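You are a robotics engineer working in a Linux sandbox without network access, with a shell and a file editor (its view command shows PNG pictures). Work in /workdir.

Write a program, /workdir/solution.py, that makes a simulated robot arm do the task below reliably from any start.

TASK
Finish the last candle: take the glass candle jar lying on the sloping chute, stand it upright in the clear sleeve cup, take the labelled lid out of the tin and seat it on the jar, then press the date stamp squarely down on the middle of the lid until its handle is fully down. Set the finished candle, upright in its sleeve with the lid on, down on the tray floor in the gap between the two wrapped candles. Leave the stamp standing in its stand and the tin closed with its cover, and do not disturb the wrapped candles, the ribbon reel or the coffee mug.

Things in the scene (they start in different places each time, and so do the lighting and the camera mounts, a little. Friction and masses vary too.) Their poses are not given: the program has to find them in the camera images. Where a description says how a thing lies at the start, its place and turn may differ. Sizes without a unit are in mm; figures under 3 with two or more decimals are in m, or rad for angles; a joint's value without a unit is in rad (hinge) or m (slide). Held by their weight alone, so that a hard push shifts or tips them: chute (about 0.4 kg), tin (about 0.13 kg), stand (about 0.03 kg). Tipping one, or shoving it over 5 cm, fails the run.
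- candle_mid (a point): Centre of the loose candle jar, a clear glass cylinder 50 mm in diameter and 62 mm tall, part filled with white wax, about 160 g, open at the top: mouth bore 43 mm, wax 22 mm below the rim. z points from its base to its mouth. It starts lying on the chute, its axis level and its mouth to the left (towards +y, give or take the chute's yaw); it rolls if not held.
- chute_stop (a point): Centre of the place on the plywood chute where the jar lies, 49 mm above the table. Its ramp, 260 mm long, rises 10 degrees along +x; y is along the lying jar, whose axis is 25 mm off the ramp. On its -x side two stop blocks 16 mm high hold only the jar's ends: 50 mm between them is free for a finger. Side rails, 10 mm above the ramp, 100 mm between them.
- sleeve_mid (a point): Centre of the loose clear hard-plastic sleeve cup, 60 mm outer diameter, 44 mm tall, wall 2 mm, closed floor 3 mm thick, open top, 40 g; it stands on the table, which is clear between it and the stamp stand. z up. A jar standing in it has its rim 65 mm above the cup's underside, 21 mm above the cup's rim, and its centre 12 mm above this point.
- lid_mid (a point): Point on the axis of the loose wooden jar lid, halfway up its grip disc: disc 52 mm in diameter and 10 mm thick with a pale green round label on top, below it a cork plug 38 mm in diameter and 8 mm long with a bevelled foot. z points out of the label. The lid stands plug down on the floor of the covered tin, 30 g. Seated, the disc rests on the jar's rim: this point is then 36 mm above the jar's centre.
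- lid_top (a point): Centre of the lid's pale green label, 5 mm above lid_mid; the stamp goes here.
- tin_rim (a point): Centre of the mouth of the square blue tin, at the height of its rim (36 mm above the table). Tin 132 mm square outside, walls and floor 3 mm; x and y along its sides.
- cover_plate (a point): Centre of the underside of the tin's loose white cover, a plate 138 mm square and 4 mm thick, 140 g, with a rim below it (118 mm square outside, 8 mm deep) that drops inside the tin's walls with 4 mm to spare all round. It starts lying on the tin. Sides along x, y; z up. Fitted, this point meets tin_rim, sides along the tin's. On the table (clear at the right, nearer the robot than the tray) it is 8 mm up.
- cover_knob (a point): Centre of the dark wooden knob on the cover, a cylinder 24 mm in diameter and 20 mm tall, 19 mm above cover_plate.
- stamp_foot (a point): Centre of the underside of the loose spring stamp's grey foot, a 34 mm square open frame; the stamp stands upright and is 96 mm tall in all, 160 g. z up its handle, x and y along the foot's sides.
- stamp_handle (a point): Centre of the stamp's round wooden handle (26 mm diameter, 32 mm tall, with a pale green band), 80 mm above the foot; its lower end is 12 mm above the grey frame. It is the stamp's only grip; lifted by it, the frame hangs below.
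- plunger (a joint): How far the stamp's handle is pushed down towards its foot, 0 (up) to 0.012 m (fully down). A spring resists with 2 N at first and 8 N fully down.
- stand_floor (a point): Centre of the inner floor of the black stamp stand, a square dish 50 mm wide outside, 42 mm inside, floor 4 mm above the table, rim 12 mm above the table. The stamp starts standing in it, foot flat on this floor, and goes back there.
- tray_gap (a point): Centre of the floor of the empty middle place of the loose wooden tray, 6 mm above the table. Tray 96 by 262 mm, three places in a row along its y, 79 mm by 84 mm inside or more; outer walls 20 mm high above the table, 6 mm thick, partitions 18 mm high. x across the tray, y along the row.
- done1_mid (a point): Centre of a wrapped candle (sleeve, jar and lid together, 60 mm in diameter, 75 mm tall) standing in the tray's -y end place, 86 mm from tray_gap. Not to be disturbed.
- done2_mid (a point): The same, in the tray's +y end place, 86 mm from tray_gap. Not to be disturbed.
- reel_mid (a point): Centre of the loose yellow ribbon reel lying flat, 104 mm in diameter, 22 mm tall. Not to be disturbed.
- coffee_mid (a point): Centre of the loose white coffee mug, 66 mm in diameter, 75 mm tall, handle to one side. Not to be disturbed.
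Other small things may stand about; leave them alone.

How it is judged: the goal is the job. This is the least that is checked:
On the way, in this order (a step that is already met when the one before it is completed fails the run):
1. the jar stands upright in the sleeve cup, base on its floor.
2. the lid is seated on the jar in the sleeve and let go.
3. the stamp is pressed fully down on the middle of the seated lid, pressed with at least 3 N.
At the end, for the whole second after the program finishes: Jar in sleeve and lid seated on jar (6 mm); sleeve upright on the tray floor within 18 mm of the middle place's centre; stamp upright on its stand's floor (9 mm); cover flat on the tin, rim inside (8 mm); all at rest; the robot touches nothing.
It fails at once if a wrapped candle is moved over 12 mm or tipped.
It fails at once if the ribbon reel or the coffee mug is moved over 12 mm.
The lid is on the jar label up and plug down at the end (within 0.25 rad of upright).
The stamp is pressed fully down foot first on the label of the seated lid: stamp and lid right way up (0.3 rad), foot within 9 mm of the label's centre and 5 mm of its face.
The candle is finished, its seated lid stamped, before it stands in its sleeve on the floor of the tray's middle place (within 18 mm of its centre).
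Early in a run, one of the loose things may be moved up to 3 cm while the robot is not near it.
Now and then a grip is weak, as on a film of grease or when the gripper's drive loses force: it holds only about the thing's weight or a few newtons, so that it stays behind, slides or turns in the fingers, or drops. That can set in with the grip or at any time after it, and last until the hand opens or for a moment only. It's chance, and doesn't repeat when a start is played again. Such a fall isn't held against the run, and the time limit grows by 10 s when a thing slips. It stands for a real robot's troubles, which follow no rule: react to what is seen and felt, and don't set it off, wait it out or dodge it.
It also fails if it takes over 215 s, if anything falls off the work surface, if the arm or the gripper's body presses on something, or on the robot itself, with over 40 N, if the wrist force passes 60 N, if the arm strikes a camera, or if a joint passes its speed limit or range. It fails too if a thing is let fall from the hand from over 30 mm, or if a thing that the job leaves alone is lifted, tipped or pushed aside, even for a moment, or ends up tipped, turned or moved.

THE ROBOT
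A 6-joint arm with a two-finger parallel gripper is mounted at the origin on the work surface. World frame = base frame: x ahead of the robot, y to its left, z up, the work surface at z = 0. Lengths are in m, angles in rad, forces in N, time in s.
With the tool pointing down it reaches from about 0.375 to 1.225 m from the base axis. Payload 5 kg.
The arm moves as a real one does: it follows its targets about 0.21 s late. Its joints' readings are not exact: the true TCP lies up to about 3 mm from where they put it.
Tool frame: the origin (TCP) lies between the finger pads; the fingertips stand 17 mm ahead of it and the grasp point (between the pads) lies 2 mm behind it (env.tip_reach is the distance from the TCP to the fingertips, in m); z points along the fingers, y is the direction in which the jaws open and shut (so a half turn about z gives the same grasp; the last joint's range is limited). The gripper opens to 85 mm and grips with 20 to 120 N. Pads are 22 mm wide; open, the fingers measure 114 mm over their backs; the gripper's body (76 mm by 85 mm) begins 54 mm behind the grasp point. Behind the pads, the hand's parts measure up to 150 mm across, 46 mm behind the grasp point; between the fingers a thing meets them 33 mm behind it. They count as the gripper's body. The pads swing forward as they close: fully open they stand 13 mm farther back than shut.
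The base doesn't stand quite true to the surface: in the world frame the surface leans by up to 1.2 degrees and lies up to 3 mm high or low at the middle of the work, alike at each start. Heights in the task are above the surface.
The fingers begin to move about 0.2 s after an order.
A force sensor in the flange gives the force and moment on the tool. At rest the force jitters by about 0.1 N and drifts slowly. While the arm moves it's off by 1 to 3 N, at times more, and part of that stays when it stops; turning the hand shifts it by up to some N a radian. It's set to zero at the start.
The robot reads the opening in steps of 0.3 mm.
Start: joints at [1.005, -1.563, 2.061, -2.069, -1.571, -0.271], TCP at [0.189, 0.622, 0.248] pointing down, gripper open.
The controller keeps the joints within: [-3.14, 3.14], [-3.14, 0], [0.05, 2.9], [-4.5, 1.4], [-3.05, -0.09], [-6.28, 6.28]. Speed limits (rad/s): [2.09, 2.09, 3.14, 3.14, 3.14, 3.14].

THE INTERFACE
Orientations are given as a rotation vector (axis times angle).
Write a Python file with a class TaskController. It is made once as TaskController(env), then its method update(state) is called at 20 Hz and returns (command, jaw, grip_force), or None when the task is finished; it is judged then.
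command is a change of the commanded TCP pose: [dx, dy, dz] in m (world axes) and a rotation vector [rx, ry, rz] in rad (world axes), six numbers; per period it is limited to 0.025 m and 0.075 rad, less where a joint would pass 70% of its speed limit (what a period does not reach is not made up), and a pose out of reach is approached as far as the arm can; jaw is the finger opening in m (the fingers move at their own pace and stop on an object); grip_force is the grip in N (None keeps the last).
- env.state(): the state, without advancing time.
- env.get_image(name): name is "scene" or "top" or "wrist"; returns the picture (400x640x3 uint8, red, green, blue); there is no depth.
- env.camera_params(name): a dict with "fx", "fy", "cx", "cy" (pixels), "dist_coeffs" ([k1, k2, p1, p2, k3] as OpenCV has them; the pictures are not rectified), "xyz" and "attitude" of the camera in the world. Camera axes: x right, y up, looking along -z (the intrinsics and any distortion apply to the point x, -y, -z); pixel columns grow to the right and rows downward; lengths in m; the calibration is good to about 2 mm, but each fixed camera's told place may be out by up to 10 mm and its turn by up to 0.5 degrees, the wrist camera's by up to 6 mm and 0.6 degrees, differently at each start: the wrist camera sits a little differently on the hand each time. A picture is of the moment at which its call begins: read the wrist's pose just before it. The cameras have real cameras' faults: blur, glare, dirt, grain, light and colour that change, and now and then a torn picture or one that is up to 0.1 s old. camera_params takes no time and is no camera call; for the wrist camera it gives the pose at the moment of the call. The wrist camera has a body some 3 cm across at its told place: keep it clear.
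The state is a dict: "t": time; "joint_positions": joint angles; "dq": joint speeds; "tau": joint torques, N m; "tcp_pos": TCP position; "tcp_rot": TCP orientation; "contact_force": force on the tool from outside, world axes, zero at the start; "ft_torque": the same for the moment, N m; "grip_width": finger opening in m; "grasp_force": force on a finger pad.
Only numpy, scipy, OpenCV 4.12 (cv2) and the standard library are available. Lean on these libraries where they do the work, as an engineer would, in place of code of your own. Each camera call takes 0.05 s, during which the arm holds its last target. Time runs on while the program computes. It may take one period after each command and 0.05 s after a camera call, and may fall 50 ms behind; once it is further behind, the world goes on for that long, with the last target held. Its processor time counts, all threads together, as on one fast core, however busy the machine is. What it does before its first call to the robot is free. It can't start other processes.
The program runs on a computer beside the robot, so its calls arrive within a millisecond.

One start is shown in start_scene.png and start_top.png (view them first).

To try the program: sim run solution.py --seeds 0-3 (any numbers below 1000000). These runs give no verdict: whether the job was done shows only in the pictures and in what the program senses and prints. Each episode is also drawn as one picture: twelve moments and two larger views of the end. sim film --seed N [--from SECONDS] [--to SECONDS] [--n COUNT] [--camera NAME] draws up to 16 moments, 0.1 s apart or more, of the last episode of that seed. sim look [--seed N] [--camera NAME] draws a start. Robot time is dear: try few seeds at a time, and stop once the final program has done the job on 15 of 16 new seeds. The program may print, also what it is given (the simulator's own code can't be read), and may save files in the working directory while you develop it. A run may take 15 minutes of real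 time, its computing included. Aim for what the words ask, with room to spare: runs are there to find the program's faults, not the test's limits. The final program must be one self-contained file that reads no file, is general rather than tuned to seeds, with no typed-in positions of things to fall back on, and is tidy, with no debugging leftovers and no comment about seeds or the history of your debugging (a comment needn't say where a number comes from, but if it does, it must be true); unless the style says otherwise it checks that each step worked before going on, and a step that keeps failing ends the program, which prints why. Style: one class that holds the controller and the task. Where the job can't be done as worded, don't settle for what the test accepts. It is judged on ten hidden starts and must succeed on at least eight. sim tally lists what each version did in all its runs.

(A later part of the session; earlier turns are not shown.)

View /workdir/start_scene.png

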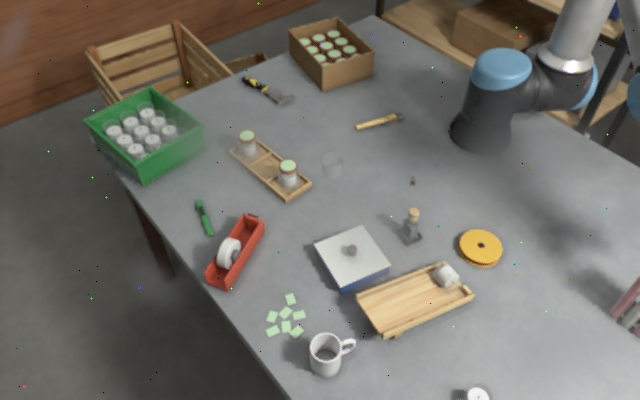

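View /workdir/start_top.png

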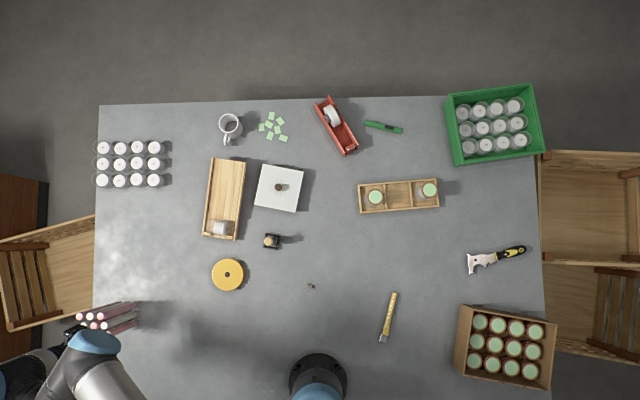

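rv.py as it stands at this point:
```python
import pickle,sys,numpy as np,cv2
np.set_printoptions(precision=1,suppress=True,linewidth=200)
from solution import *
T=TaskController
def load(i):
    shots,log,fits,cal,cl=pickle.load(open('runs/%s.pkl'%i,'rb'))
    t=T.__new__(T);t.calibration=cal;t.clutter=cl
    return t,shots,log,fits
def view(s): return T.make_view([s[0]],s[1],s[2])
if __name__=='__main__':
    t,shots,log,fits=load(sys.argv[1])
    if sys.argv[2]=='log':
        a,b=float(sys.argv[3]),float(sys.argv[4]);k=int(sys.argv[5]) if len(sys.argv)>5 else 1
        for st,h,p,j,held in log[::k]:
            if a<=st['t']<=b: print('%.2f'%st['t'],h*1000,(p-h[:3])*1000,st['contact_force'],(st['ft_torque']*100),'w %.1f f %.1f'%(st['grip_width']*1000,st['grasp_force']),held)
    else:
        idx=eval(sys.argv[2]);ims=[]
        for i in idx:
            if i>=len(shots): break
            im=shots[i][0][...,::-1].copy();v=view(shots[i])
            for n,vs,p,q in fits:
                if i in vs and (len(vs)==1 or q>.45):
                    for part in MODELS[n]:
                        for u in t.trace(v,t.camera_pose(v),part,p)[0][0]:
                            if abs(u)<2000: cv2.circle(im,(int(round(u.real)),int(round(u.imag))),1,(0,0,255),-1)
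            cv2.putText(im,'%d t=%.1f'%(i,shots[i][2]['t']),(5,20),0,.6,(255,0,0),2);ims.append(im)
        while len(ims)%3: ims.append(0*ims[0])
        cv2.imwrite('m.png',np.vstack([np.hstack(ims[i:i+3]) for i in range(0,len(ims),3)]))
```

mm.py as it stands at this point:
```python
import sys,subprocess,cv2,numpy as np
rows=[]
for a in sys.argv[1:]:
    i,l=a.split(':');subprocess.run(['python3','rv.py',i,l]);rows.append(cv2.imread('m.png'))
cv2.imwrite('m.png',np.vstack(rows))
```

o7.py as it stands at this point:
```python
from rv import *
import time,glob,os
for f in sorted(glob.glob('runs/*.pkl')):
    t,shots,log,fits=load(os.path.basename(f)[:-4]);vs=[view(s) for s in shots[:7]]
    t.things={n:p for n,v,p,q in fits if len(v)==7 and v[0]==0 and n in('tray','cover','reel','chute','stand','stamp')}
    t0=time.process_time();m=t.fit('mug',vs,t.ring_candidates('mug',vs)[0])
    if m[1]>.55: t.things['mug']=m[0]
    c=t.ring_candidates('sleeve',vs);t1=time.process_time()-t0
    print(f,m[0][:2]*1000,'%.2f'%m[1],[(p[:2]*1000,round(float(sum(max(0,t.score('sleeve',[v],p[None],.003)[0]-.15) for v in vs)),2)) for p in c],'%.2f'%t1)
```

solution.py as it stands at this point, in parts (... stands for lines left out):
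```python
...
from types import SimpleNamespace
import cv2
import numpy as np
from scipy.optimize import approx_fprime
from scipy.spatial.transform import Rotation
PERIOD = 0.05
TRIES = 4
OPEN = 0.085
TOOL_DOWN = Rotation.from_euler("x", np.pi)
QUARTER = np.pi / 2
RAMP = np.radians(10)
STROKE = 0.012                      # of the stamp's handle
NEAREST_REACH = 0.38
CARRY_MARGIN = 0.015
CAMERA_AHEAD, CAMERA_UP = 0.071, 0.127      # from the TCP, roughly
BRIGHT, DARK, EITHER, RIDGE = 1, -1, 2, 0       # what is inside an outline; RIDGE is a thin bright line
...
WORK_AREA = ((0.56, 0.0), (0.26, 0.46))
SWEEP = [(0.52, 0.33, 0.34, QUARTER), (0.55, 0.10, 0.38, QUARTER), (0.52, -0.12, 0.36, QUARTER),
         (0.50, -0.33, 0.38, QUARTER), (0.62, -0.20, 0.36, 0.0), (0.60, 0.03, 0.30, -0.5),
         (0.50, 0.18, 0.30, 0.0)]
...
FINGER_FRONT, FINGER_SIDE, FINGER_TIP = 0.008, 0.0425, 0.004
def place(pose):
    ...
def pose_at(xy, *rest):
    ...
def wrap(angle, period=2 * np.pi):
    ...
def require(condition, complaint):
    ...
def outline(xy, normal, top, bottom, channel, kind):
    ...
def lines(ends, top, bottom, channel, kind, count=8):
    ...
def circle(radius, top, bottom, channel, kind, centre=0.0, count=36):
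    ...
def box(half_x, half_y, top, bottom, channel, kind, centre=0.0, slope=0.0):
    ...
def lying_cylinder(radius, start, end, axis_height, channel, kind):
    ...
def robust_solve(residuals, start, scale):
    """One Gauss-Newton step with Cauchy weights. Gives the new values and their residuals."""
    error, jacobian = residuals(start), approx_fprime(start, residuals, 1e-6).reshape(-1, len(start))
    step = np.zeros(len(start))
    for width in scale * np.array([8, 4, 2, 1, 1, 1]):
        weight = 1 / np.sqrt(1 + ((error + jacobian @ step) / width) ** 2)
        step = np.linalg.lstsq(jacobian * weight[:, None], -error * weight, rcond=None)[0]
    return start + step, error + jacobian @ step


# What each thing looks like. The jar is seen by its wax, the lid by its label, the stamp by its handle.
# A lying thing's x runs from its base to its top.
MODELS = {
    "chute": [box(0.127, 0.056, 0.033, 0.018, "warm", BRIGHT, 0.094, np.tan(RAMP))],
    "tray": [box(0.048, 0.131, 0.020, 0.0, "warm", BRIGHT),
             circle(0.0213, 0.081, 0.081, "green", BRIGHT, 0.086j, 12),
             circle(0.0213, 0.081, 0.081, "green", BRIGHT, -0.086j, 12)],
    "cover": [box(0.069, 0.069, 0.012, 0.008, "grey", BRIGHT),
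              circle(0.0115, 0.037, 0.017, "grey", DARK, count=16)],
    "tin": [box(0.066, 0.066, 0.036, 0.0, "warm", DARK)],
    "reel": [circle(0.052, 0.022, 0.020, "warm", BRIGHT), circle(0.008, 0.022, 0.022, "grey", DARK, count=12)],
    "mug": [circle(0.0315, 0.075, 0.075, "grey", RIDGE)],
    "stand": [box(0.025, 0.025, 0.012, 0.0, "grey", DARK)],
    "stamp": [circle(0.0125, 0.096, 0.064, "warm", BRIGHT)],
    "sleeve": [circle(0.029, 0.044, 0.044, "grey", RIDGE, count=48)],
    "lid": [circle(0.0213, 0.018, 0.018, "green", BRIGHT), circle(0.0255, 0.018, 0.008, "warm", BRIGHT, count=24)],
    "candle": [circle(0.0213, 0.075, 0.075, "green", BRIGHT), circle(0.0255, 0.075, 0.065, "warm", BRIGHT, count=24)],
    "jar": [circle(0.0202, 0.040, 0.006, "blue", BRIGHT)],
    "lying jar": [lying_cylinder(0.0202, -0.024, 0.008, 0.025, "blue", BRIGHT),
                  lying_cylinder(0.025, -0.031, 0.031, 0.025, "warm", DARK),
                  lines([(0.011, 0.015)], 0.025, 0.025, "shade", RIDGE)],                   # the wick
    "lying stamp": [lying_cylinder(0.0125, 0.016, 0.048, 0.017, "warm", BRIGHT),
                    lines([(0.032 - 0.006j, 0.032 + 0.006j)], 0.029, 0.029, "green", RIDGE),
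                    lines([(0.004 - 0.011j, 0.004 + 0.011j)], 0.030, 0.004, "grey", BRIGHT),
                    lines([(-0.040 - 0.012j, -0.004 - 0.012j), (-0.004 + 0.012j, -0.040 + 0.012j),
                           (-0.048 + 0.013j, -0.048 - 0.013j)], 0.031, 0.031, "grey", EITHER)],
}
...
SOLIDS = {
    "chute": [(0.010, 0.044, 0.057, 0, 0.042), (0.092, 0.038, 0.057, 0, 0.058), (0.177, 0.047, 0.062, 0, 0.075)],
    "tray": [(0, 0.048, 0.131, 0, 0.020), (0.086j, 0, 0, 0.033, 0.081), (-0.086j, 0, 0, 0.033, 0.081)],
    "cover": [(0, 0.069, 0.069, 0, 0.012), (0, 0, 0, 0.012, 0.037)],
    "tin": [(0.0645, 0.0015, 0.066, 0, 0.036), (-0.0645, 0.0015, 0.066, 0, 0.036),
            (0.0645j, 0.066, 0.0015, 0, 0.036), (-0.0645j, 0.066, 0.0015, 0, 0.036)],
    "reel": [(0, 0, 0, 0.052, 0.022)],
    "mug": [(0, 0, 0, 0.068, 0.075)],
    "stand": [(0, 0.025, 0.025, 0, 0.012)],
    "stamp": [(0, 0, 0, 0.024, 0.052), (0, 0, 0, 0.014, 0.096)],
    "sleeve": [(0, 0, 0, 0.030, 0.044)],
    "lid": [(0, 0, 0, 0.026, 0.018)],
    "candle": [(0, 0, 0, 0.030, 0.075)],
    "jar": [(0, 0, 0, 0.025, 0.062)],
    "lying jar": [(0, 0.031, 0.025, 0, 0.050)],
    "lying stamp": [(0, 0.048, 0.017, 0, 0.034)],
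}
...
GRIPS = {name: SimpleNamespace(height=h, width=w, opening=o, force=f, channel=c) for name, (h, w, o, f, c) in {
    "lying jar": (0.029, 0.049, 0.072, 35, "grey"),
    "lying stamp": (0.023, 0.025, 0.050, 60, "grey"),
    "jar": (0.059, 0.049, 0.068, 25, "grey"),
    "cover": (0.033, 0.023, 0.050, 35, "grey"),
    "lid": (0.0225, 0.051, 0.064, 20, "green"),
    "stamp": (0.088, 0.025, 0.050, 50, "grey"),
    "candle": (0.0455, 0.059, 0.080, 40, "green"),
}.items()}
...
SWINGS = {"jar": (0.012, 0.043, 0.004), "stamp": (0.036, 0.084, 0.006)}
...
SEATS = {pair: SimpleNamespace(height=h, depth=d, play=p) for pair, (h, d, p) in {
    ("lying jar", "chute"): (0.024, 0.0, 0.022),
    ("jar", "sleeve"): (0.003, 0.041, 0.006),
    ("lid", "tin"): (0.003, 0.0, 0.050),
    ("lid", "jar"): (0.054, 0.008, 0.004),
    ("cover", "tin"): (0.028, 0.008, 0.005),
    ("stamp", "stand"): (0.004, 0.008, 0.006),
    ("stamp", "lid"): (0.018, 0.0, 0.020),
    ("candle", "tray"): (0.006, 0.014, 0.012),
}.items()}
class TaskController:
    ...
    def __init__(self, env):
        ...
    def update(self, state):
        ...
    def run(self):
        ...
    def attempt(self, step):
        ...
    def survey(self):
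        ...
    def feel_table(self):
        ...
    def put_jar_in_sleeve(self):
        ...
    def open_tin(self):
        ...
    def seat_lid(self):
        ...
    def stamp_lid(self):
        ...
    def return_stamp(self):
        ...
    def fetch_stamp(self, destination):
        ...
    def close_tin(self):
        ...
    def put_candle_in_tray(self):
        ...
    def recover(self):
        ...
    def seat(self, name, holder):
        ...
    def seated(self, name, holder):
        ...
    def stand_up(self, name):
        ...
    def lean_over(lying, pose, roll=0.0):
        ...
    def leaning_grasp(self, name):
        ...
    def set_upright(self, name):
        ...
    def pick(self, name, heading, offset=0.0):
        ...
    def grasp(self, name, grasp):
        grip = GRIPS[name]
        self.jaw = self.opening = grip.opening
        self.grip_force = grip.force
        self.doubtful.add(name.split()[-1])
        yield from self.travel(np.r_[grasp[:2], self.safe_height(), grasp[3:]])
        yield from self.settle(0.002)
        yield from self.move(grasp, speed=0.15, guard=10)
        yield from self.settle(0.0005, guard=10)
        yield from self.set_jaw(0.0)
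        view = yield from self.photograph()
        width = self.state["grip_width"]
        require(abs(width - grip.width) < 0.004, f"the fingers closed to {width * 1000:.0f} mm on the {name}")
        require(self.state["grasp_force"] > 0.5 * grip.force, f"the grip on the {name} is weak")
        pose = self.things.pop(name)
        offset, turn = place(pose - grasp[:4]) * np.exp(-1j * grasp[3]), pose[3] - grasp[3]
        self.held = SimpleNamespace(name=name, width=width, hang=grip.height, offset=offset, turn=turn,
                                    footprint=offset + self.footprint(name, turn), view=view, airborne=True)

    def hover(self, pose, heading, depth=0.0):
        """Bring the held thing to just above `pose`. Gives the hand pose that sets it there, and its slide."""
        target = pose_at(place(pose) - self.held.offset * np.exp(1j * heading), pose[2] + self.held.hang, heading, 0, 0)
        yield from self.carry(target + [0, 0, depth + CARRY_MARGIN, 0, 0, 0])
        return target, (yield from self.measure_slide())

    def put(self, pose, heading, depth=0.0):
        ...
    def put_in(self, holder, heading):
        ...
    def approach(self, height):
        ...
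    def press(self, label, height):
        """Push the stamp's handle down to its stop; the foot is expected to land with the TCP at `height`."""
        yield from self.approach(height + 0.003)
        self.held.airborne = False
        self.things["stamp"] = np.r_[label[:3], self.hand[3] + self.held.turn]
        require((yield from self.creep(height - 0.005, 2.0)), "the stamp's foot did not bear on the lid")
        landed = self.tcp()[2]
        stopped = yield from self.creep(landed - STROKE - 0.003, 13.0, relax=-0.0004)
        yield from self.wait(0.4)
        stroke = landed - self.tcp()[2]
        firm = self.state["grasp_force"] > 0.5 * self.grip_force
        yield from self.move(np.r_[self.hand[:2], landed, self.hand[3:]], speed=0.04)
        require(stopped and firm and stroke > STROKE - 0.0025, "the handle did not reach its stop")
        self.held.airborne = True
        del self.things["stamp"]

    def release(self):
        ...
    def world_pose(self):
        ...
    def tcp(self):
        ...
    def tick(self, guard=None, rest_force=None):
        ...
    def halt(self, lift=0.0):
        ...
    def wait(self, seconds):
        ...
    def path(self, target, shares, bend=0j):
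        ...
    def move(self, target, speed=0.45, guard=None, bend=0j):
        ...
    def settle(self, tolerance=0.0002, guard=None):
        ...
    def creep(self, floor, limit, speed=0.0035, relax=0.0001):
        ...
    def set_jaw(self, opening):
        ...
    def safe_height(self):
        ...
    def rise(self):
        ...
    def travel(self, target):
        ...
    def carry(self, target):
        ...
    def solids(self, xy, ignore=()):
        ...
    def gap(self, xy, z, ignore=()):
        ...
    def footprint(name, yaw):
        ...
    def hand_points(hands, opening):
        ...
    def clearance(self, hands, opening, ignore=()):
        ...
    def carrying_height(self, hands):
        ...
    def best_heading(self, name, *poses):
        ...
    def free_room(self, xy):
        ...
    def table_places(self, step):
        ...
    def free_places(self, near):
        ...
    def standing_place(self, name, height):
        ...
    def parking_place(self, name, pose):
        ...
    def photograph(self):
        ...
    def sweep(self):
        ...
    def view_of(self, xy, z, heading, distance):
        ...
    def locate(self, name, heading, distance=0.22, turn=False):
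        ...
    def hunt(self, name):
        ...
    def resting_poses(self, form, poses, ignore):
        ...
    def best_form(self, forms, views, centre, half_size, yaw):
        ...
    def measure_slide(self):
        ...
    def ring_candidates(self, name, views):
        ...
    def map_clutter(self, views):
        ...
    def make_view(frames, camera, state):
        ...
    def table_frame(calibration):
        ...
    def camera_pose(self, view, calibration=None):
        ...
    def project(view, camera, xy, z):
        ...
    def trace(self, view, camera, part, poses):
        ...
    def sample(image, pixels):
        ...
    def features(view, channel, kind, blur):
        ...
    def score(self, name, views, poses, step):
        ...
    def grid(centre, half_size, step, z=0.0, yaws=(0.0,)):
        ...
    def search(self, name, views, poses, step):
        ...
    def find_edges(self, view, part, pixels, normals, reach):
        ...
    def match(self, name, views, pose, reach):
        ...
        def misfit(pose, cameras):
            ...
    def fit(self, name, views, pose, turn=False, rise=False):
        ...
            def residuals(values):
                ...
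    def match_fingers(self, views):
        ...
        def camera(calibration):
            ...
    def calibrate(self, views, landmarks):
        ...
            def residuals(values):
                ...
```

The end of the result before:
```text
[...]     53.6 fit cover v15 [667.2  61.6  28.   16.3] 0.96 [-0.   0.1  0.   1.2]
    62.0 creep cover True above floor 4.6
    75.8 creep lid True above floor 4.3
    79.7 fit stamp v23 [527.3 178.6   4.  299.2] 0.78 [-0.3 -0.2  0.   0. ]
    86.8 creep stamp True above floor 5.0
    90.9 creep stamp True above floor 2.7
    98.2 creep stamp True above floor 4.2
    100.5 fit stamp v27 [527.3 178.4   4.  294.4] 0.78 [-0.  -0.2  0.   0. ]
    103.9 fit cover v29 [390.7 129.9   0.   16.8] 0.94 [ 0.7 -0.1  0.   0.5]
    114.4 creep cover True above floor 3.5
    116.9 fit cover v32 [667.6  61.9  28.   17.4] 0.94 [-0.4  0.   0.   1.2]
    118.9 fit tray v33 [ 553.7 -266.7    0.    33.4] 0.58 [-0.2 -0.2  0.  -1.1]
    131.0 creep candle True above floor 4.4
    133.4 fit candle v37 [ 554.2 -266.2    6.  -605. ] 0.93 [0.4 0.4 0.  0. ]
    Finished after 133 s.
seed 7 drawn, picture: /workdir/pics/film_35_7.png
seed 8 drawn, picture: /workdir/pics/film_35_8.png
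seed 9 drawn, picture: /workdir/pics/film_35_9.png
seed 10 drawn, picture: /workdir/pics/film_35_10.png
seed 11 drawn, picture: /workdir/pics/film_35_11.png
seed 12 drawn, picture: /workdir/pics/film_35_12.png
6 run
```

```bash
cd /workdir; grep -E '^seed.*ran| s, |SLIDE|fit stand' out.txt; python3 rv.py 414057 log 55.7 57.6 2; echo; python3 rv.py 414057 log 118.2 120 2; echo;  python3 rv.py 457150 log 29 31.5 2; echo; python3 rv.py 457150 log 68.7 70.6 2;echo; python3 rv.py 424810 log 43.2 45.2 2; python3 mm.py 432992:[33,23,24] 452043:[33,23,37] 424810:[29,30,32] 414057:[44,45,47]
```

View /workdir/m.png

```text
seed 7: ran (162.84 s, 2.84 s of it while the program computed)
    57 s, open tin: the grip on the cover is weak
    91.5 fit stand v28 [ 446.8 -143.8    0.   286.8] 0.58 [ -3.8  -1.6   0.  -49.9]
    119 s, close tin: the grip on the cover is weak
seed 8: ran (133.6 s, 2.5 s of it while the program computed)
    78.1 fit stand v23 [ 418.6 -170.1    0.   -89.5] 0.89 [ -1.5   0.    0.  -17.5]
seed 9: ran (136.92 s, 2.42 s of it while the program computed)
    81.9 fit stand v23 [480.9  86.5   0.  -85.3] 0.36 [  -1.5    0.4    0.  -123.7]
seed 10: ran (160.62 s, 3.48 s of it while the program computed)
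    30 s, put jar in sleeve: the grip on the lying jar is weak
    70 s, open tin: the grip on the cover is weak
    105.0 fit stand v33 [445.7 188.3   0.   75.6] 0.58 [-0.6 -1.4  0.  -3.6]
seed 11: ran (147.86 s, 2.41 s of it while the program computed)
    44 s, put jar in sleeve: the grip on the jar is weak
    93.3 fit stand v29 [470.8 140.7   0.  149.2] 0.53 [  -2.1   -4.9    0.  -215.6]
seed 12: ran (134.73 s, 2.18 s of it while the program computed)
    79.7 fit stand v23 [528.7 177.7   0.  294.4] 0.81 [ 0.6  0.   0.  -4.8]
55.74 [ 616.1   69.6   61.  1832.6    0.     0. ] [-0.1 -0.   4.1] [-0.8  1.2 -0.4] [ 6.1  5.3 -0.4] w 50.0 f 0.0 None
55.84 [ 616.1   69.6   61.  1832.6    0.     0. ] [-0.1 -0.   1.5] [-1.5  0.8  0.1] [ 6.2  5.3 -0.1] w 50.0 f 0.0 None
55.94 [ 616.1   69.6   61.  1832.6    0.     0. ] [-0.1 -0.   0.6] [-1.2  1.  -0.2] [5.  4.9 0.5] w 50.0 f 0.0 None
56.04 [ 616.1   69.6   61.  1832.6    0.     0. ] [-0.   0.   0.2] [-1.3  0.9 -0.1] [ 4.6  6.5 -0.6] w 50.0 f 0.0 None
56.14 [ 616.1   69.6   61.  1832.6    0.     0. ] [-0.  -0.   0.1] [-1.2  1.3 -0.2] [5.5 4.6 0.7] w 50.0 f 0.0 None
56.24 [ 616.1   69.6   61.  1832.6    0.     0. ] [-0. -0.  0.] [-1.3  1.  -0.1] [ 5.9  5.9 -1.2] w 36.8 f 0.0 None
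56.34 [ 616.1   69.6   61.  1832.6    0.     0. ] [-0. -0.  0.] [-2.8  1.2  7.8] [ 7.7 47.1 -0.2] w 22.6 f 36.0 None
56.44 [ 616.1   69.6   61.  1832.6    0.     0. ] [ 0.1 -0.   0.2] [-1.5  1.2  2.5] [ 8.2 15.5  0.7] w 22.6 f 34.9 None
56.54 [ 616.1   69.6   61.  1832.6    0.     0. ] [ 0.1 -0.   0.1] [-1.6  1.3  2.8] [ 9.  16.9 -1.7] w 22.6 f 34.9 None
56.64 [ 616.1   69.6   61.  1832.6    0.     0. ] [ 0.1 -0.   0.1] [-0.9  0.9  0.5] [ 5.5  0.2 -0.6] w 23.5 f 8.8 None
56.89 [ 616.1   69.6   61.  1832.6    0.     0. ] [ 0.1 -0.   0.1] [-1.1  1.1  0.8] [5.4 3.5 0.5] w 23.5 f 8.0 None
56.99 [ 616.1   69.6   61.  1832.6    0.     0. ] [ 0.1 -0.   0.1] [-0.9  1.1  0.6] [ 4.8  4.2 -0.5] w 23.5 f 8.0 None
57.09 [ 616.1   69.6   61.  1832.6    0.     0. ] [ 0.1 -0.   0.1] [-1.2  1.  -0.1] [5.2 5.8 1. ] w 29.4 f 0.0 None
57.19 [ 616.1   69.6   61.  1832.6    0.     0. ] [-0. -0.  0.] [-1.3  1.3  0.1] [5.5 6.1 0.2] w 44.4 f 0.0 None
57.29 [ 616.1   69.6   61.  1832.6    0.     0. ] [-0.  0. -0.] [-1.1  1.1  0.1] [5.4 5.7 0.5] w 50.0 f 0.0 None
57.39 [ 616.1   69.6   61.  1832.6    0.     0. ] [-0. -0.  0.] [-1.   1.3 -0. ] [ 6.2  6.1 -0.6] w 50.0 f 0.0 None
57.49 [ 616.1   69.6   67.4 1832.6    0.     0. ] [-0.  -0.  -6.5] [-1.   1.1 -0.5] [ 5.   5.1 -0.8] w 50.0 f 0.0 None
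57.59 [ 616.1   69.6   83.2 1832.6    0.     0. ] [ -0.1   0.  -21.5] [-1.7  1.5 -1.2] [ 5.7  6.4 -1.3] w 50.0 f 0.0 None

118.23 [ 379.8 -280.1   33.  2356.2    0.     0. ] [-0.1  0.   0.7] [-2.7  1.6  0.1] [ 6.6 11.  -2.2] w 50.0 f 0.0 None
118.33 [ 379.8 -280.1   33.  2356.2    0.     0. ] [-0.   0.   0.3] [-2.7  1.5  0.3] [ 6.9 11.7 -3. ] w 50.0 f 0.0 None
118.43 [ 379.8 -280.1   33.  2356.2    0.     0. ] [-0.   0.   0.1] [-3.1  1.4  0.3] [ 6.3 11.9 -1.8] w 50.0 f 0.0 None
118.53 [ 379.8 -280.1   33.  2356.2    0.     0. ] [-0.  0.  0.] [-3.   1.4  0.3] [ 5.9 10.4 -2. ] w 36.8 f 0.0 None
118.63 [ 379.8 -280.1   33.  2356.2    0.     0. ] [-0.  0.  0.] [-5.   2.5 11.2] [42.1 55.9 -2.8] w 22.6 f 36.1 None
118.73 [ 379.8 -280.1   33.  2356.2    0.     0. ] [ 0.1 -0.2  0.1] [-3.1  2.2  4.4] [16.8 23.9 -2.3] w 22.6 f 34.9 None
118.83 [ 379.8 -280.1   33.  2356.2    0.     0. ] [ 0.1 -0.2  0.1] [-3.2  1.8  3.5] [ 7.7 14.1 -3. ] w 22.6 f 34.8 None
118.93 [ 379.8 -280.1   33.  2356.2    0.     0. ] [ 0.1 -0.2  0.1] [-2.7  1.3  0.8] [-1.1  7.9 -3.6] w 23.5 f 7.1 None
119.18 [ 379.8 -280.1   33.  2356.2    0.     0. ] [ 0.  -0.1  0. ] [-2.8  1.6  1. ] [ 0.7  8.8 -2.5] w 23.5 f 6.3 None
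119.28 [ 379.8 -280.1   33.  2356.2    0.     0. ] [ 0.  -0.1  0. ] [-2.8  1.5  0.9] [-0.2  9.7 -0.8] w 23.5 f 6.3 None
119.38 [ 379.8 -280.1   33.  2356.2    0.     0. ] [ 0.  -0.1  0. ] [-2.8  1.7  0.6] [ 7.5 11.1 -2.3] w 29.7 f 0.0 None
119.48 [ 379.8 -280.1   33.  2356.2    0.     0. ] [-0.  0.  0.] [-2.6  1.5  0.5] [ 6.  11.6 -1.1] w 44.4 f 0.0 None
119.58 [ 379.8 -280.1   33.  2356.2    0.     0. ] [-0.  0. -0.] [-2.7  1.6  0.5] [ 7.4 11.4 -1.6] w 50.0 f 0.0 None
119.68 [ 379.8 -280.1   33.  2356.2    0.     0. ] [-0.  0. -0.] [-2.8  1.5  0.2] [ 6.4 11.7 -0.7] w 50.0 f 0.0 None
119.78 [ 379.8 -280.1   39.5 2356.2    0.     0. ] [-0.   0.  -6.5] [-2.8  1.6  0.2] [ 6.7  9.8 -2.5] w 50.0 f 0.0 None
119.88 [ 379.8 -280.1   56.  2356.2    0.     0. ] [ -0.1   0.1 -22.2] [-2.9  1.8 -1.3] [ 7.2 10.5 -0.8] w 50.0 f 0.0 None
119.98 [ 379.8 -280.1   78.1 2356.2    0.     0. ] [ -0.2   0.1 -38.9] [-3.2  1.5 -1.4] [ 6.4  8.7 -1.5] w 50.0 f 0.0 None

29.07 [ 552.7  287.2   53.  1466.4 -174.5  785.4] [-0.1 -0.   5.8] [-0.1 -2.1 -0.5] [160.2  13.3  -3.2] w 72.0 f 0.0 None
29.18 [ 552.7  287.2   53.  1466.4 -174.5  785.4] [-0.1 -0.1  2.3] [-0.3 -2.3  0.4] [157.7  11.1  -2.3] w 72.0 f 0.0 None
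29.27 [ 552.7  287.2   53.  1466.4 -174.5  785.4] [-0.  -0.   0.9] [-0.6 -2.1  0.5] [157.8  11.1  -3.1] w 72.0 f 0.0 None
29.38 [ 552.7  287.2   53.  1466.4 -174.5  785.4] [-0.  -0.   0.3] [-0.3 -2.2  0.6] [157.4  11.1  -3.3] w 72.0 f 0.0 None
29.48 [ 552.7  287.2   53.  1466.4 -174.5  785.4] [-0.  -0.   0.1] [-0.1 -2.2  1. ] [156.4   9.9  -3.6] w 72.0 f 0.0 None
29.57 [ 552.7  287.2   53.  1466.4 -174.5  785.4] [-0. -0.  0.] [-0.2 -2.2  0.7] [157.3  10.4  -2.5] w 66.2 f 0.0 None
29.68 [ 552.7  287.2   53.  1466.4 -174.5  785.4] [-0.  0.  0.] [-0.1 -2.3  0.7] [158.   10.9  -2.3] w 51.7 f 0.0 None
29.77 [ 552.7  287.2   53.  1466.4 -174.5  785.4] [0.1 0.  0.1] [-1.8 -2.1  4. ] [ 95.7  36.5 -30.7] w 49.1 f 35.7 None
29.88 [ 552.7  287.2   53.  1466.4 -174.5  785.4] [0.  0.  0.1] [-1.8 -2.   4. ] [ 97.6  34.5 -29.8] w 49.1 f 35.7 None
30.12 [ 552.7  287.2   53.  1466.4 -174.5  785.4] [-0.1 -0.  -0. ] [-1.2 -2.4  0.8] [154.8  26.5 -16. ] w 49.7 f 13.4 None
30.23 [ 552.7  287.2   53.  1466.4 -174.5  785.4] [-0.1 -0.  -0. ] [-1.  -2.2  0.7] [153.4  24.2 -16.9] w 49.7 f 13.4 None
30.32 [ 552.7  287.2   53.  1466.4 -174.5  785.4] [-0.1 -0.  -0. ] [-0.1 -2.1  0.9] [157.3  10.4  -1.7] w 55.6 f 0.0 None
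30.43 [ 552.7  287.2   53.  1466.4 -174.5  785.4] [-0. -0. -0.] [-0.4 -2.1  0.6] [158.1  10.2  -2.7] w 69.7 f 0.0 None
30.52 [ 552.7  287.2   53.  1466.4 -174.5  785.4] [ 0.  0. -0.] [-0.5 -2.1  0.7] [157.   10.2  -3.3] w 72.0 f 0.0 None
30.62 [ 552.7  287.2   53.  1466.4 -174.5  785.4] [0. 0. 0.] [-0.5 -2.   0.8] [156.2  10.   -3.1] w 72.0 f 0.0 None
30.73 [ 552.7  287.2   59.1 1466.4 -174.5  785.4] [-0.   0.  -6.1] [-0.5 -2.2  0.7] [160.3   9.7  -3. ] w 72.0 f 0.0 None
30.82 [ 552.7  287.2   74.3 1466.4 -174.5  785.4] [ -0.1  -0.  -20.5] [-0.2 -1.9 -0.3] [163.8  13.7  -3.1] w 72.0 f 0.0 None
30.93 [ 552.7  287.2   94.  1466.4 -174.5  785.4] [ -0.2  -0.1 -35.3] [-0.4 -1.6 -1.3] [164.1  13.6  -2.7] w 72.0 f 0.0 None
31.02 [ 552.7  287.2  113.7 1466.4 -174.5  785.4] [ -0.1  -0.1 -43.7] [ 0.4 -2.2 -1. ] [162.   14.3  -2.8] w 72.0 f 0.0 None
31.12 [ 552.7  287.2  128.9 1466.4 -174.5  785.4] [  0.1   0.  -42.6] [ 0.4 -0.7 -0.7] [156.   13.1  -1.4] w 72.0 f 0.0 None
31.23 [ 552.7  287.2  135.  1466.4 -174.5  785.4] [  0.3   0.2 -30.9] [-0.  -1.7  0. ] [149.5  12.1  -3.7] w 72.0 f 0.0 None
31.32 [ 552.7  287.2  141.5 1466.4 -174.5  785.4] [  0.4   0.2 -22.2] [ 0.2 -2.2  0.7] [149.7  11.5  -0.8] w 72.0 f 0.0 None
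31.43 [ 552.7  287.2  157.5 1466.4 -174.5  785.4] [  0.3   0.2 -28.2] [ 0.2 -2.1 -0.8] [159.9  13.2  -1.9] w 72.0 f 0.0 None

68.76 [ 570.    70.8   61.  1570.8    0.     0. ] [-0.1  0.   1.5] [-0.  -0.9  0.3] [ 2.6  2.  -2. ] w 50.0 f 0.0 None
68.86 [ 570.    70.8   61.  1570.8    0.     0. ] [-0.   0.   0.6] [-0.1 -0.7  0.8] [ 3.4  0.6 -3.5] w 50.0 f 0.0 None
68.96 [ 570.    70.8   61.  1570.8    0.     0. ] [-0.   0.   0.2] [-0.2 -0.8  0.6] [ 2.2  3.  -3.1] w 50.0 f 0.0 None
69.06 [ 570.    70.8   61.  1570.8    0.     0. ] [-0.   0.   0.1] [ 0.  -0.6  0.4] [ 2.2  2.7 -2.8] w 50.0 f 0.0 None
69.16 [ 570.    70.8   61.  1570.8    0.     0. ] [-0.  0.  0.] [ 0.1 -0.7  0.4] [ 2.7  2.  -1. ] w 36.8 f 0.0 None
69.26 [ 570.    70.8   61.  1570.8    0.     0. ] [-0.  0.  0.] [-3.6 -0.4  9.7] [13.9 92.9 -1.7] w 22.6 f 36.0 None
69.36 [ 570.    70.8   61.  1570.8    0.     0. ] [ 0.1 -0.   0.1] [-0.8 -0.5  3.8] [ 7.7 25.3 -2.2] w 22.6 f 34.7 None
69.46 [ 570.    70.8   61.  1570.8    0.     0. ] [ 0.1 -0.   0.1] [-0.7 -0.8  3.5] [ 4.1 17.1 -2.6] w 22.6 f 34.7 None
69.56 [ 570.    70.8   61.  1570.8    0.     0. ] [ 0.1 -0.   0.1] [ 0.2 -0.7  0.6] [ 2.5 -7.  -2.4] w 23.5 f 12.1 None
69.81 [ 570.    70.8   61.  1570.8    0.     0. ] [ 0.1 -0.   0.1] [-0.2 -1.   1. ] [ 5.1 -1.1 -4.6] w 23.5 f 11.1 None
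69.91 [ 570.    70.8   61.  1570.8    0.     0. ] [ 0.1 -0.   0.1] [-0.  -0.9  1. ] [ 5.1 -1.3 -1.9] w 23.5 f 11.1 None
70.01 [ 570.    70.8   61.  1570.8    0.     0. ] [ 0.1 -0.   0.1] [-0.2 -0.8  0.4] [ 2.9  2.6 -3.5] w 29.4 f 0.0 None
70.11 [ 570.    70.8   61.  1570.8    0.     0. ] [0. 0. 0.] [-0.2 -0.9  0.5] [ 2.9  3.2 -3.4] w 44.1 f 0.0 None
70.21 [ 570.    70.8   61.  1570.8    0.     0. ] [-0.  0.  0.] [-0.  -1.1  0.3] [ 3.8  2.1 -2. ] w 50.0 f 0.0 None
70.31 [ 570.    70.8   61.  1570.8    0.     0. ] [-0.  0.  0.] [ 0.1 -0.9  0.3] [ 1.8  3.2 -1.8] w 50.0 f 0.0 None
70.41 [ 570.    70.8   67.4 1570.8    0.     0. ] [-0.   0.  -6.4] [-0.1 -0.9  0.1] [ 2.5  1.5 -1.6] w 50.0 f 0.0 None
70.51 [ 570.    70.8   83.2 1570.8    0.     0. ] [ -0.1   0.  -21.5] [-0.1 -0.8 -0.5] [ 5.7  3.8 -4.1] w 50.0 f 0.0 None

43.20 [ 436.6   -7.9   59.  1309.     0.     0. ] [-0.  -0.   3.8] [-0.3 -0.7 -0.2] [ 2.6  2.9 -0.1] w 67.9 f 0.0 None
43.30 [ 436.6   -7.9   59.  1309.     0.     0. ] [-0.  -0.   1.5] [-0.2 -0.4  0.5] [ 3.3  2.7 -0.1] w 67.9 f 0.0 None
43.40 [ 436.6   -7.9   59.  1309.     0.     0. ] [ 0.  -0.   0.6] [-0.3 -0.7  0.8] [ 3.2  2.8 -0.7] w 67.9 f 0.0 None
43.50 [ 436.6   -7.9   59.  1309.     0.     0. ] [ 0.  -0.   0.2] [ 0.  -1.   0.5] [3.8 3.2 1.1] w 67.9 f 0.0 None
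43.60 [ 436.6   -7.9   59.  1309.     0.     0. ] [ 0.  -0.   0.1] [-0.1 -1.   0.6] [4.3 2.6 0.2] w 67.9 f 0.0 None
43.70 [ 436.6   -7.9   59.  1309.     0.     0. ] [ 0.  -0.   0.1] [-0.1 -1.1  0.6] [3.2 2.4 0.2] w 55.0 f 0.0 None
43.80 [ 436.6   -7.9   59.  1309.     0.     0. ] [ 0.2 -0.1  0.2] [-2.   0.   7.8] [27.6 57.5  1.6] w 49.4 f 24.6 None
43.90 [ 436.6   -7.9   59.  1309.     0.     0. ] [ 0.3 -0.1  0.3] [-1.8 -0.1  7.9] [25.6 54.7  0.6] w 49.4 f 24.6 None
44.00 [ 436.6   -7.9   59.  1309.     0.     0. ] [ 0.2 -0.1  0.2] [-0.2 -0.6  0.8] [ 0.  -7.   0.5] w 48.5 f 8.0 None
44.10 [ 436.6   -7.9   59.  1309.     0.     0. ] [ 0.1 -0.1  0.1] [ 0.3 -0.9  0.8] [ 1.2 -7.2  0.6] w 48.5 f 3.9 None
44.35 [ 436.6   -7.9   59.  1309.     0.     0. ] [ 0.1 -0.1  0.1] [ 0.1 -0.6  1. ] [ 0.5 -8.1 -0.1] w 48.5 f 3.8 None
44.45 [ 436.6   -7.9   59.  1309.     0.     0. ] [ 0.1 -0.1  0.1] [ 0.1 -0.8  0.7] [-0.2 -9.6  1.6] w 48.5 f 3.8 None
44.55 [ 436.6   -7.9   59.  1309.     0.     0. ] [ 0.1 -0.1  0.1] [-0.  -0.7  0.8] [-0.  -6.2  0.5] w 48.5 f 3.8 None
44.65 [ 436.6   -7.9   59.  1309.     0.     0. ] [ 0.1 -0.   0.1] [-0.  -0.7  0.4] [2.8 2.8 0.3] w 61.4 f 0.0 None
44.75 [ 436.6   -7.9   59.  1309.     0.     0. ] [ 0.1 -0.   0. ] [-0.2 -0.7  0.7] [ 2.8  2.6 -0.3] w 67.9 f 0.0 None
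44.85 [ 436.6   -7.9   59.  1309.     0.     0. ] [ 0.1 -0.   0. ] [ 0.  -0.7  0.6] [2.4 2.5 1.4] w 67.9 f 0.0 None
44.95 [ 436.6   -7.9   64.6 1309.     0.     0. ] [ 0.1 -0.  -5.6] [-0.1 -0.6  0. ] [3.9 2.  0.4] w 67.9 f 0.0 None
45.05 [ 436.6   -7.9   78.7 1309.     0.     0. ] [ -0.  -0. -19.] [ 0.2 -0.2 -0.9] [1.8 3.4 0.6] w 67.9 f 0.0 None
45.15 [ 436.6   -7.9   97.  1309.     0.     0. ] [ -0.1   0.  -32.6] [-0.4 -0.5 -0.8] [2.6 2.1 1.7] w 67.9 f 0.0 None
```

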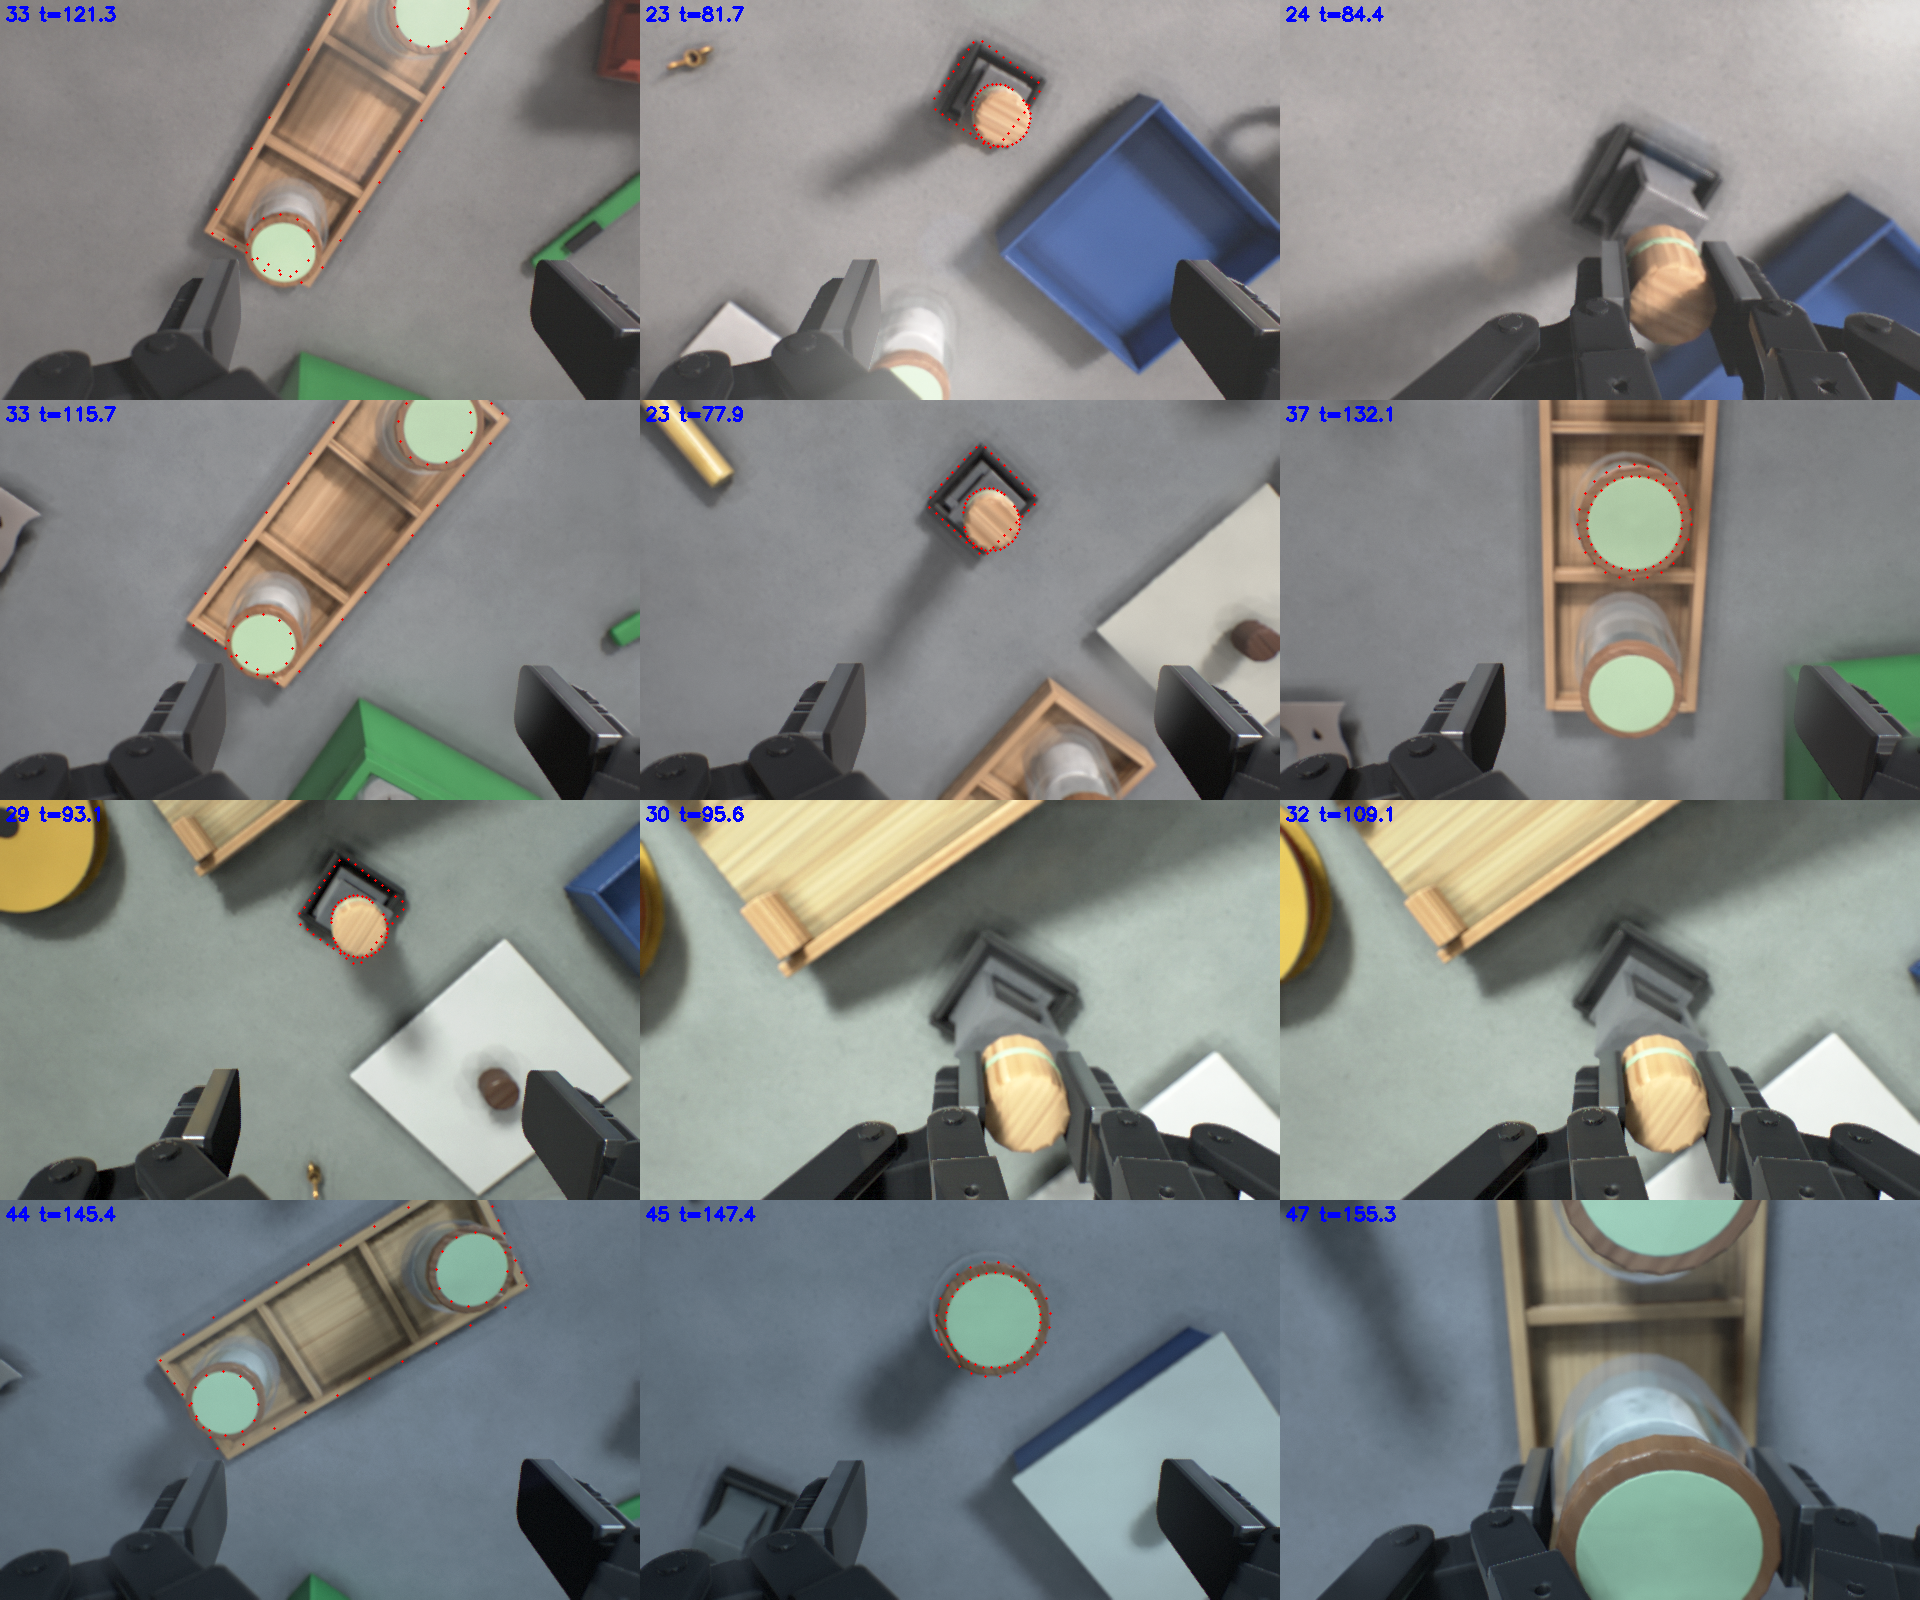

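```bash
cd /workdir; python3 - <<'E'
s=open('solution.py').read()
def between(a,b): return s[s.index(a):s.index(b)]
def rep(a,b):
    global s
    assert s.count(a)>=1,a
    s=s.replace(a,b)
rep(between('    "tray": [box(0.048','    "cover": [box'),'''    "tray": [box(0.048, 0.131, 0.020, 0.0, "warm", BRIGHT),
             lines([(-0.035 + y, 0.035 + y) for y in (0.042j, -0.042j)], 0.018, 0.018, "grey", RIDGE)],
''')
rep(between("        yield from self.set_jaw(0.0)\n","        pose = self.things.pop(name)"),'''        for _ in range(TRIES):
            yield from self.set_jaw(0.0)
            view = yield from self.photograph()
            width = self.state["grip_width"]
            require(abs(width - grip.width) < 0.004, f"the fingers closed to {width * 1000:.0f} mm on the {name}")
            if self.grip_is_firm():
                break
            print(f"{self.state['t']:.0f} s: the grip on the {name} is weak, gripping again")
            yield from self.set_jaw(grip.opening)
        else:
            raise RuntimeError(f"the grip on the {name} stays weak")
''')
rep('''firm = self.state["grasp_force"] > 0.5 * self.grip_force''','firm = self.grip_is_firm()')
rep("    def hover(self",'''    def grip_is_firm(self):
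        return self.state["grasp_force"] > 0.5 * self.grip_force

    def hover(self''')
open('solution.py','w').write(s)
E
cat > o8.py <<'E'
from rv import *
import glob,os,time
for f in sorted(glob.glob('runs/*.pkl')):
    t,shots,log,fits=load(os.path.basename(f)[:-4]);vs=[view(s) for s in shots[:7]]
    tr=[x for x in fits if x[0]=='tray'];old=[x for x in tr if len(x[1])==7][-1][2]
    g=t.grid(*WORK_AREA,.016,0,np.arange(-.5,.51,.1));s=t.score('tray',vs,g,.016);b=g[s.argmax()];far=np.hypot(*(g[:,:2]-b[:2]).T)>.04
    p,q=t.search('tray',vs,t.grid(b,.02,.005,0,b[3]+np.array([-.05,0,.05])),.005)
    o=[f[5:11],'%.2f %.2f'%(s.max(),s[far].max()),(p-old)*1000,'%.2f'%q]
    if len(tr[-1][1])==1:
        p2,q2=t.search('tray',[view(shots[tr[-1][1][0]])],t.grid(p,.04,.004,0,p[3]+np.arange(-.24,.25,.06)),.004);o+=[(p2-p)*1000,'%.2f'%q2]
    st=[x for x in fits if x[0]=='stamp' and len(x[1])==1]
    if st:
        ys=np.arange(-.78,.79,.02);g=t.grid(st[0][2],0,.002,0,ys);a=ys[t.score('stand',vs,g,.002).argmax()];b=ys[t.score('stand',[view(shots[st[0][1][0]])],g,.002).argmax()];o+=['stand %.2f %.2f'%(a,b),['%.2f'%x[2][3] for x in fits if x[0]=='stand'][:2]]
    print(*o)
E
python3 o8.py
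```

```text
414057 0.53 0.46 [-0.   0.6  0.   3.8] 0.95 [ 0.1  0.2  0.  -2.6] 0.83 stand 0.16 0.30 ['0.34', '0.29']
418095 0.59 0.42 [-0.4  0.4  0.   6.9] 0.85 [-0.3 -0.2  0.  -1.4] 0.74 stand -0.04 -0.32 ['-0.17', '-0.17']
419951 0.56 0.41 [-0.6  0.5  0.   1.5] 0.89
424810 0.56 0.41 [ 0.6  0.3  0.  -3.7] 0.90 [ 0.1 -0.2  0.  -1.1] 0.84 stand 0.16 -0.02 ['0.36', '0.15']
430235 0.46 0.43 [-0.3  0.7  0.   9.1] 0.90 stand 0.32 0.36 ['0.40', '0.32']
432918 0.52 0.44 [ 0.1 -0.6  0.  -0.2] 0.95 [-0.1 -0.   0.   0.3] 0.79 stand 0.14 0.06 ['0.14', '0.12']
432992 0.55 0.41 [-0.2 -0.   0.  -0.6] 0.87 [-0.3  1.1  0.  -0.7] 0.79 stand 0.00 0.04 ['0.04', '-0.09']
437726 0.50 0.40 [ 0.1  0.7  0.  -4.6] 0.92 [-0.2  1.   0.   0.8] 0.72 stand 0.28 0.32 ['0.30', '0.29']
440752 0.58 0.44 [  0.2  -0.6   0.  -11.2] 0.91 [-0.8 -0.5  0.   1. ] 0.94 stand 0.34 0.58 ['0.36', '0.38']
445479 0.58 0.42 [-0.4 -0.   0.  -1.5] 0.86
452043 0.63 0.43 [-0.6 -0.3  0.  -0.5] 0.89 [ 0.2 -1.   0.   2. ] 0.82 stand -0.08 -0.12 ['-0.07', '-0.09']
455568 0.54 0.47 [-0.2  0.3  0.   5.8] 0.92 [ 0.2 -0.1  0.   1.1] 0.84 stand 0.32 0.18 ['0.32', '0.24']
457150 0.66 0.48 [-0.1  0.7  0.  10.5] 0.91 [ 0.3  1.5  0.  -0.7] 0.77 stand 0.06 0.08 ['0.08', '0.08']
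d5.pkl 0.46 0.43 [-0.3  0.7  0.   9.1] 0.90 stand 0.32 0.36 ['0.40', '0.32']
d6.pkl 0.54 0.47 [-0.2  0.3  0.   5.8] 0.92 [ 0.2 -0.1  0.   1.1] 0.84 stand 0.32 0.18 ['0.32', '0.24']
```

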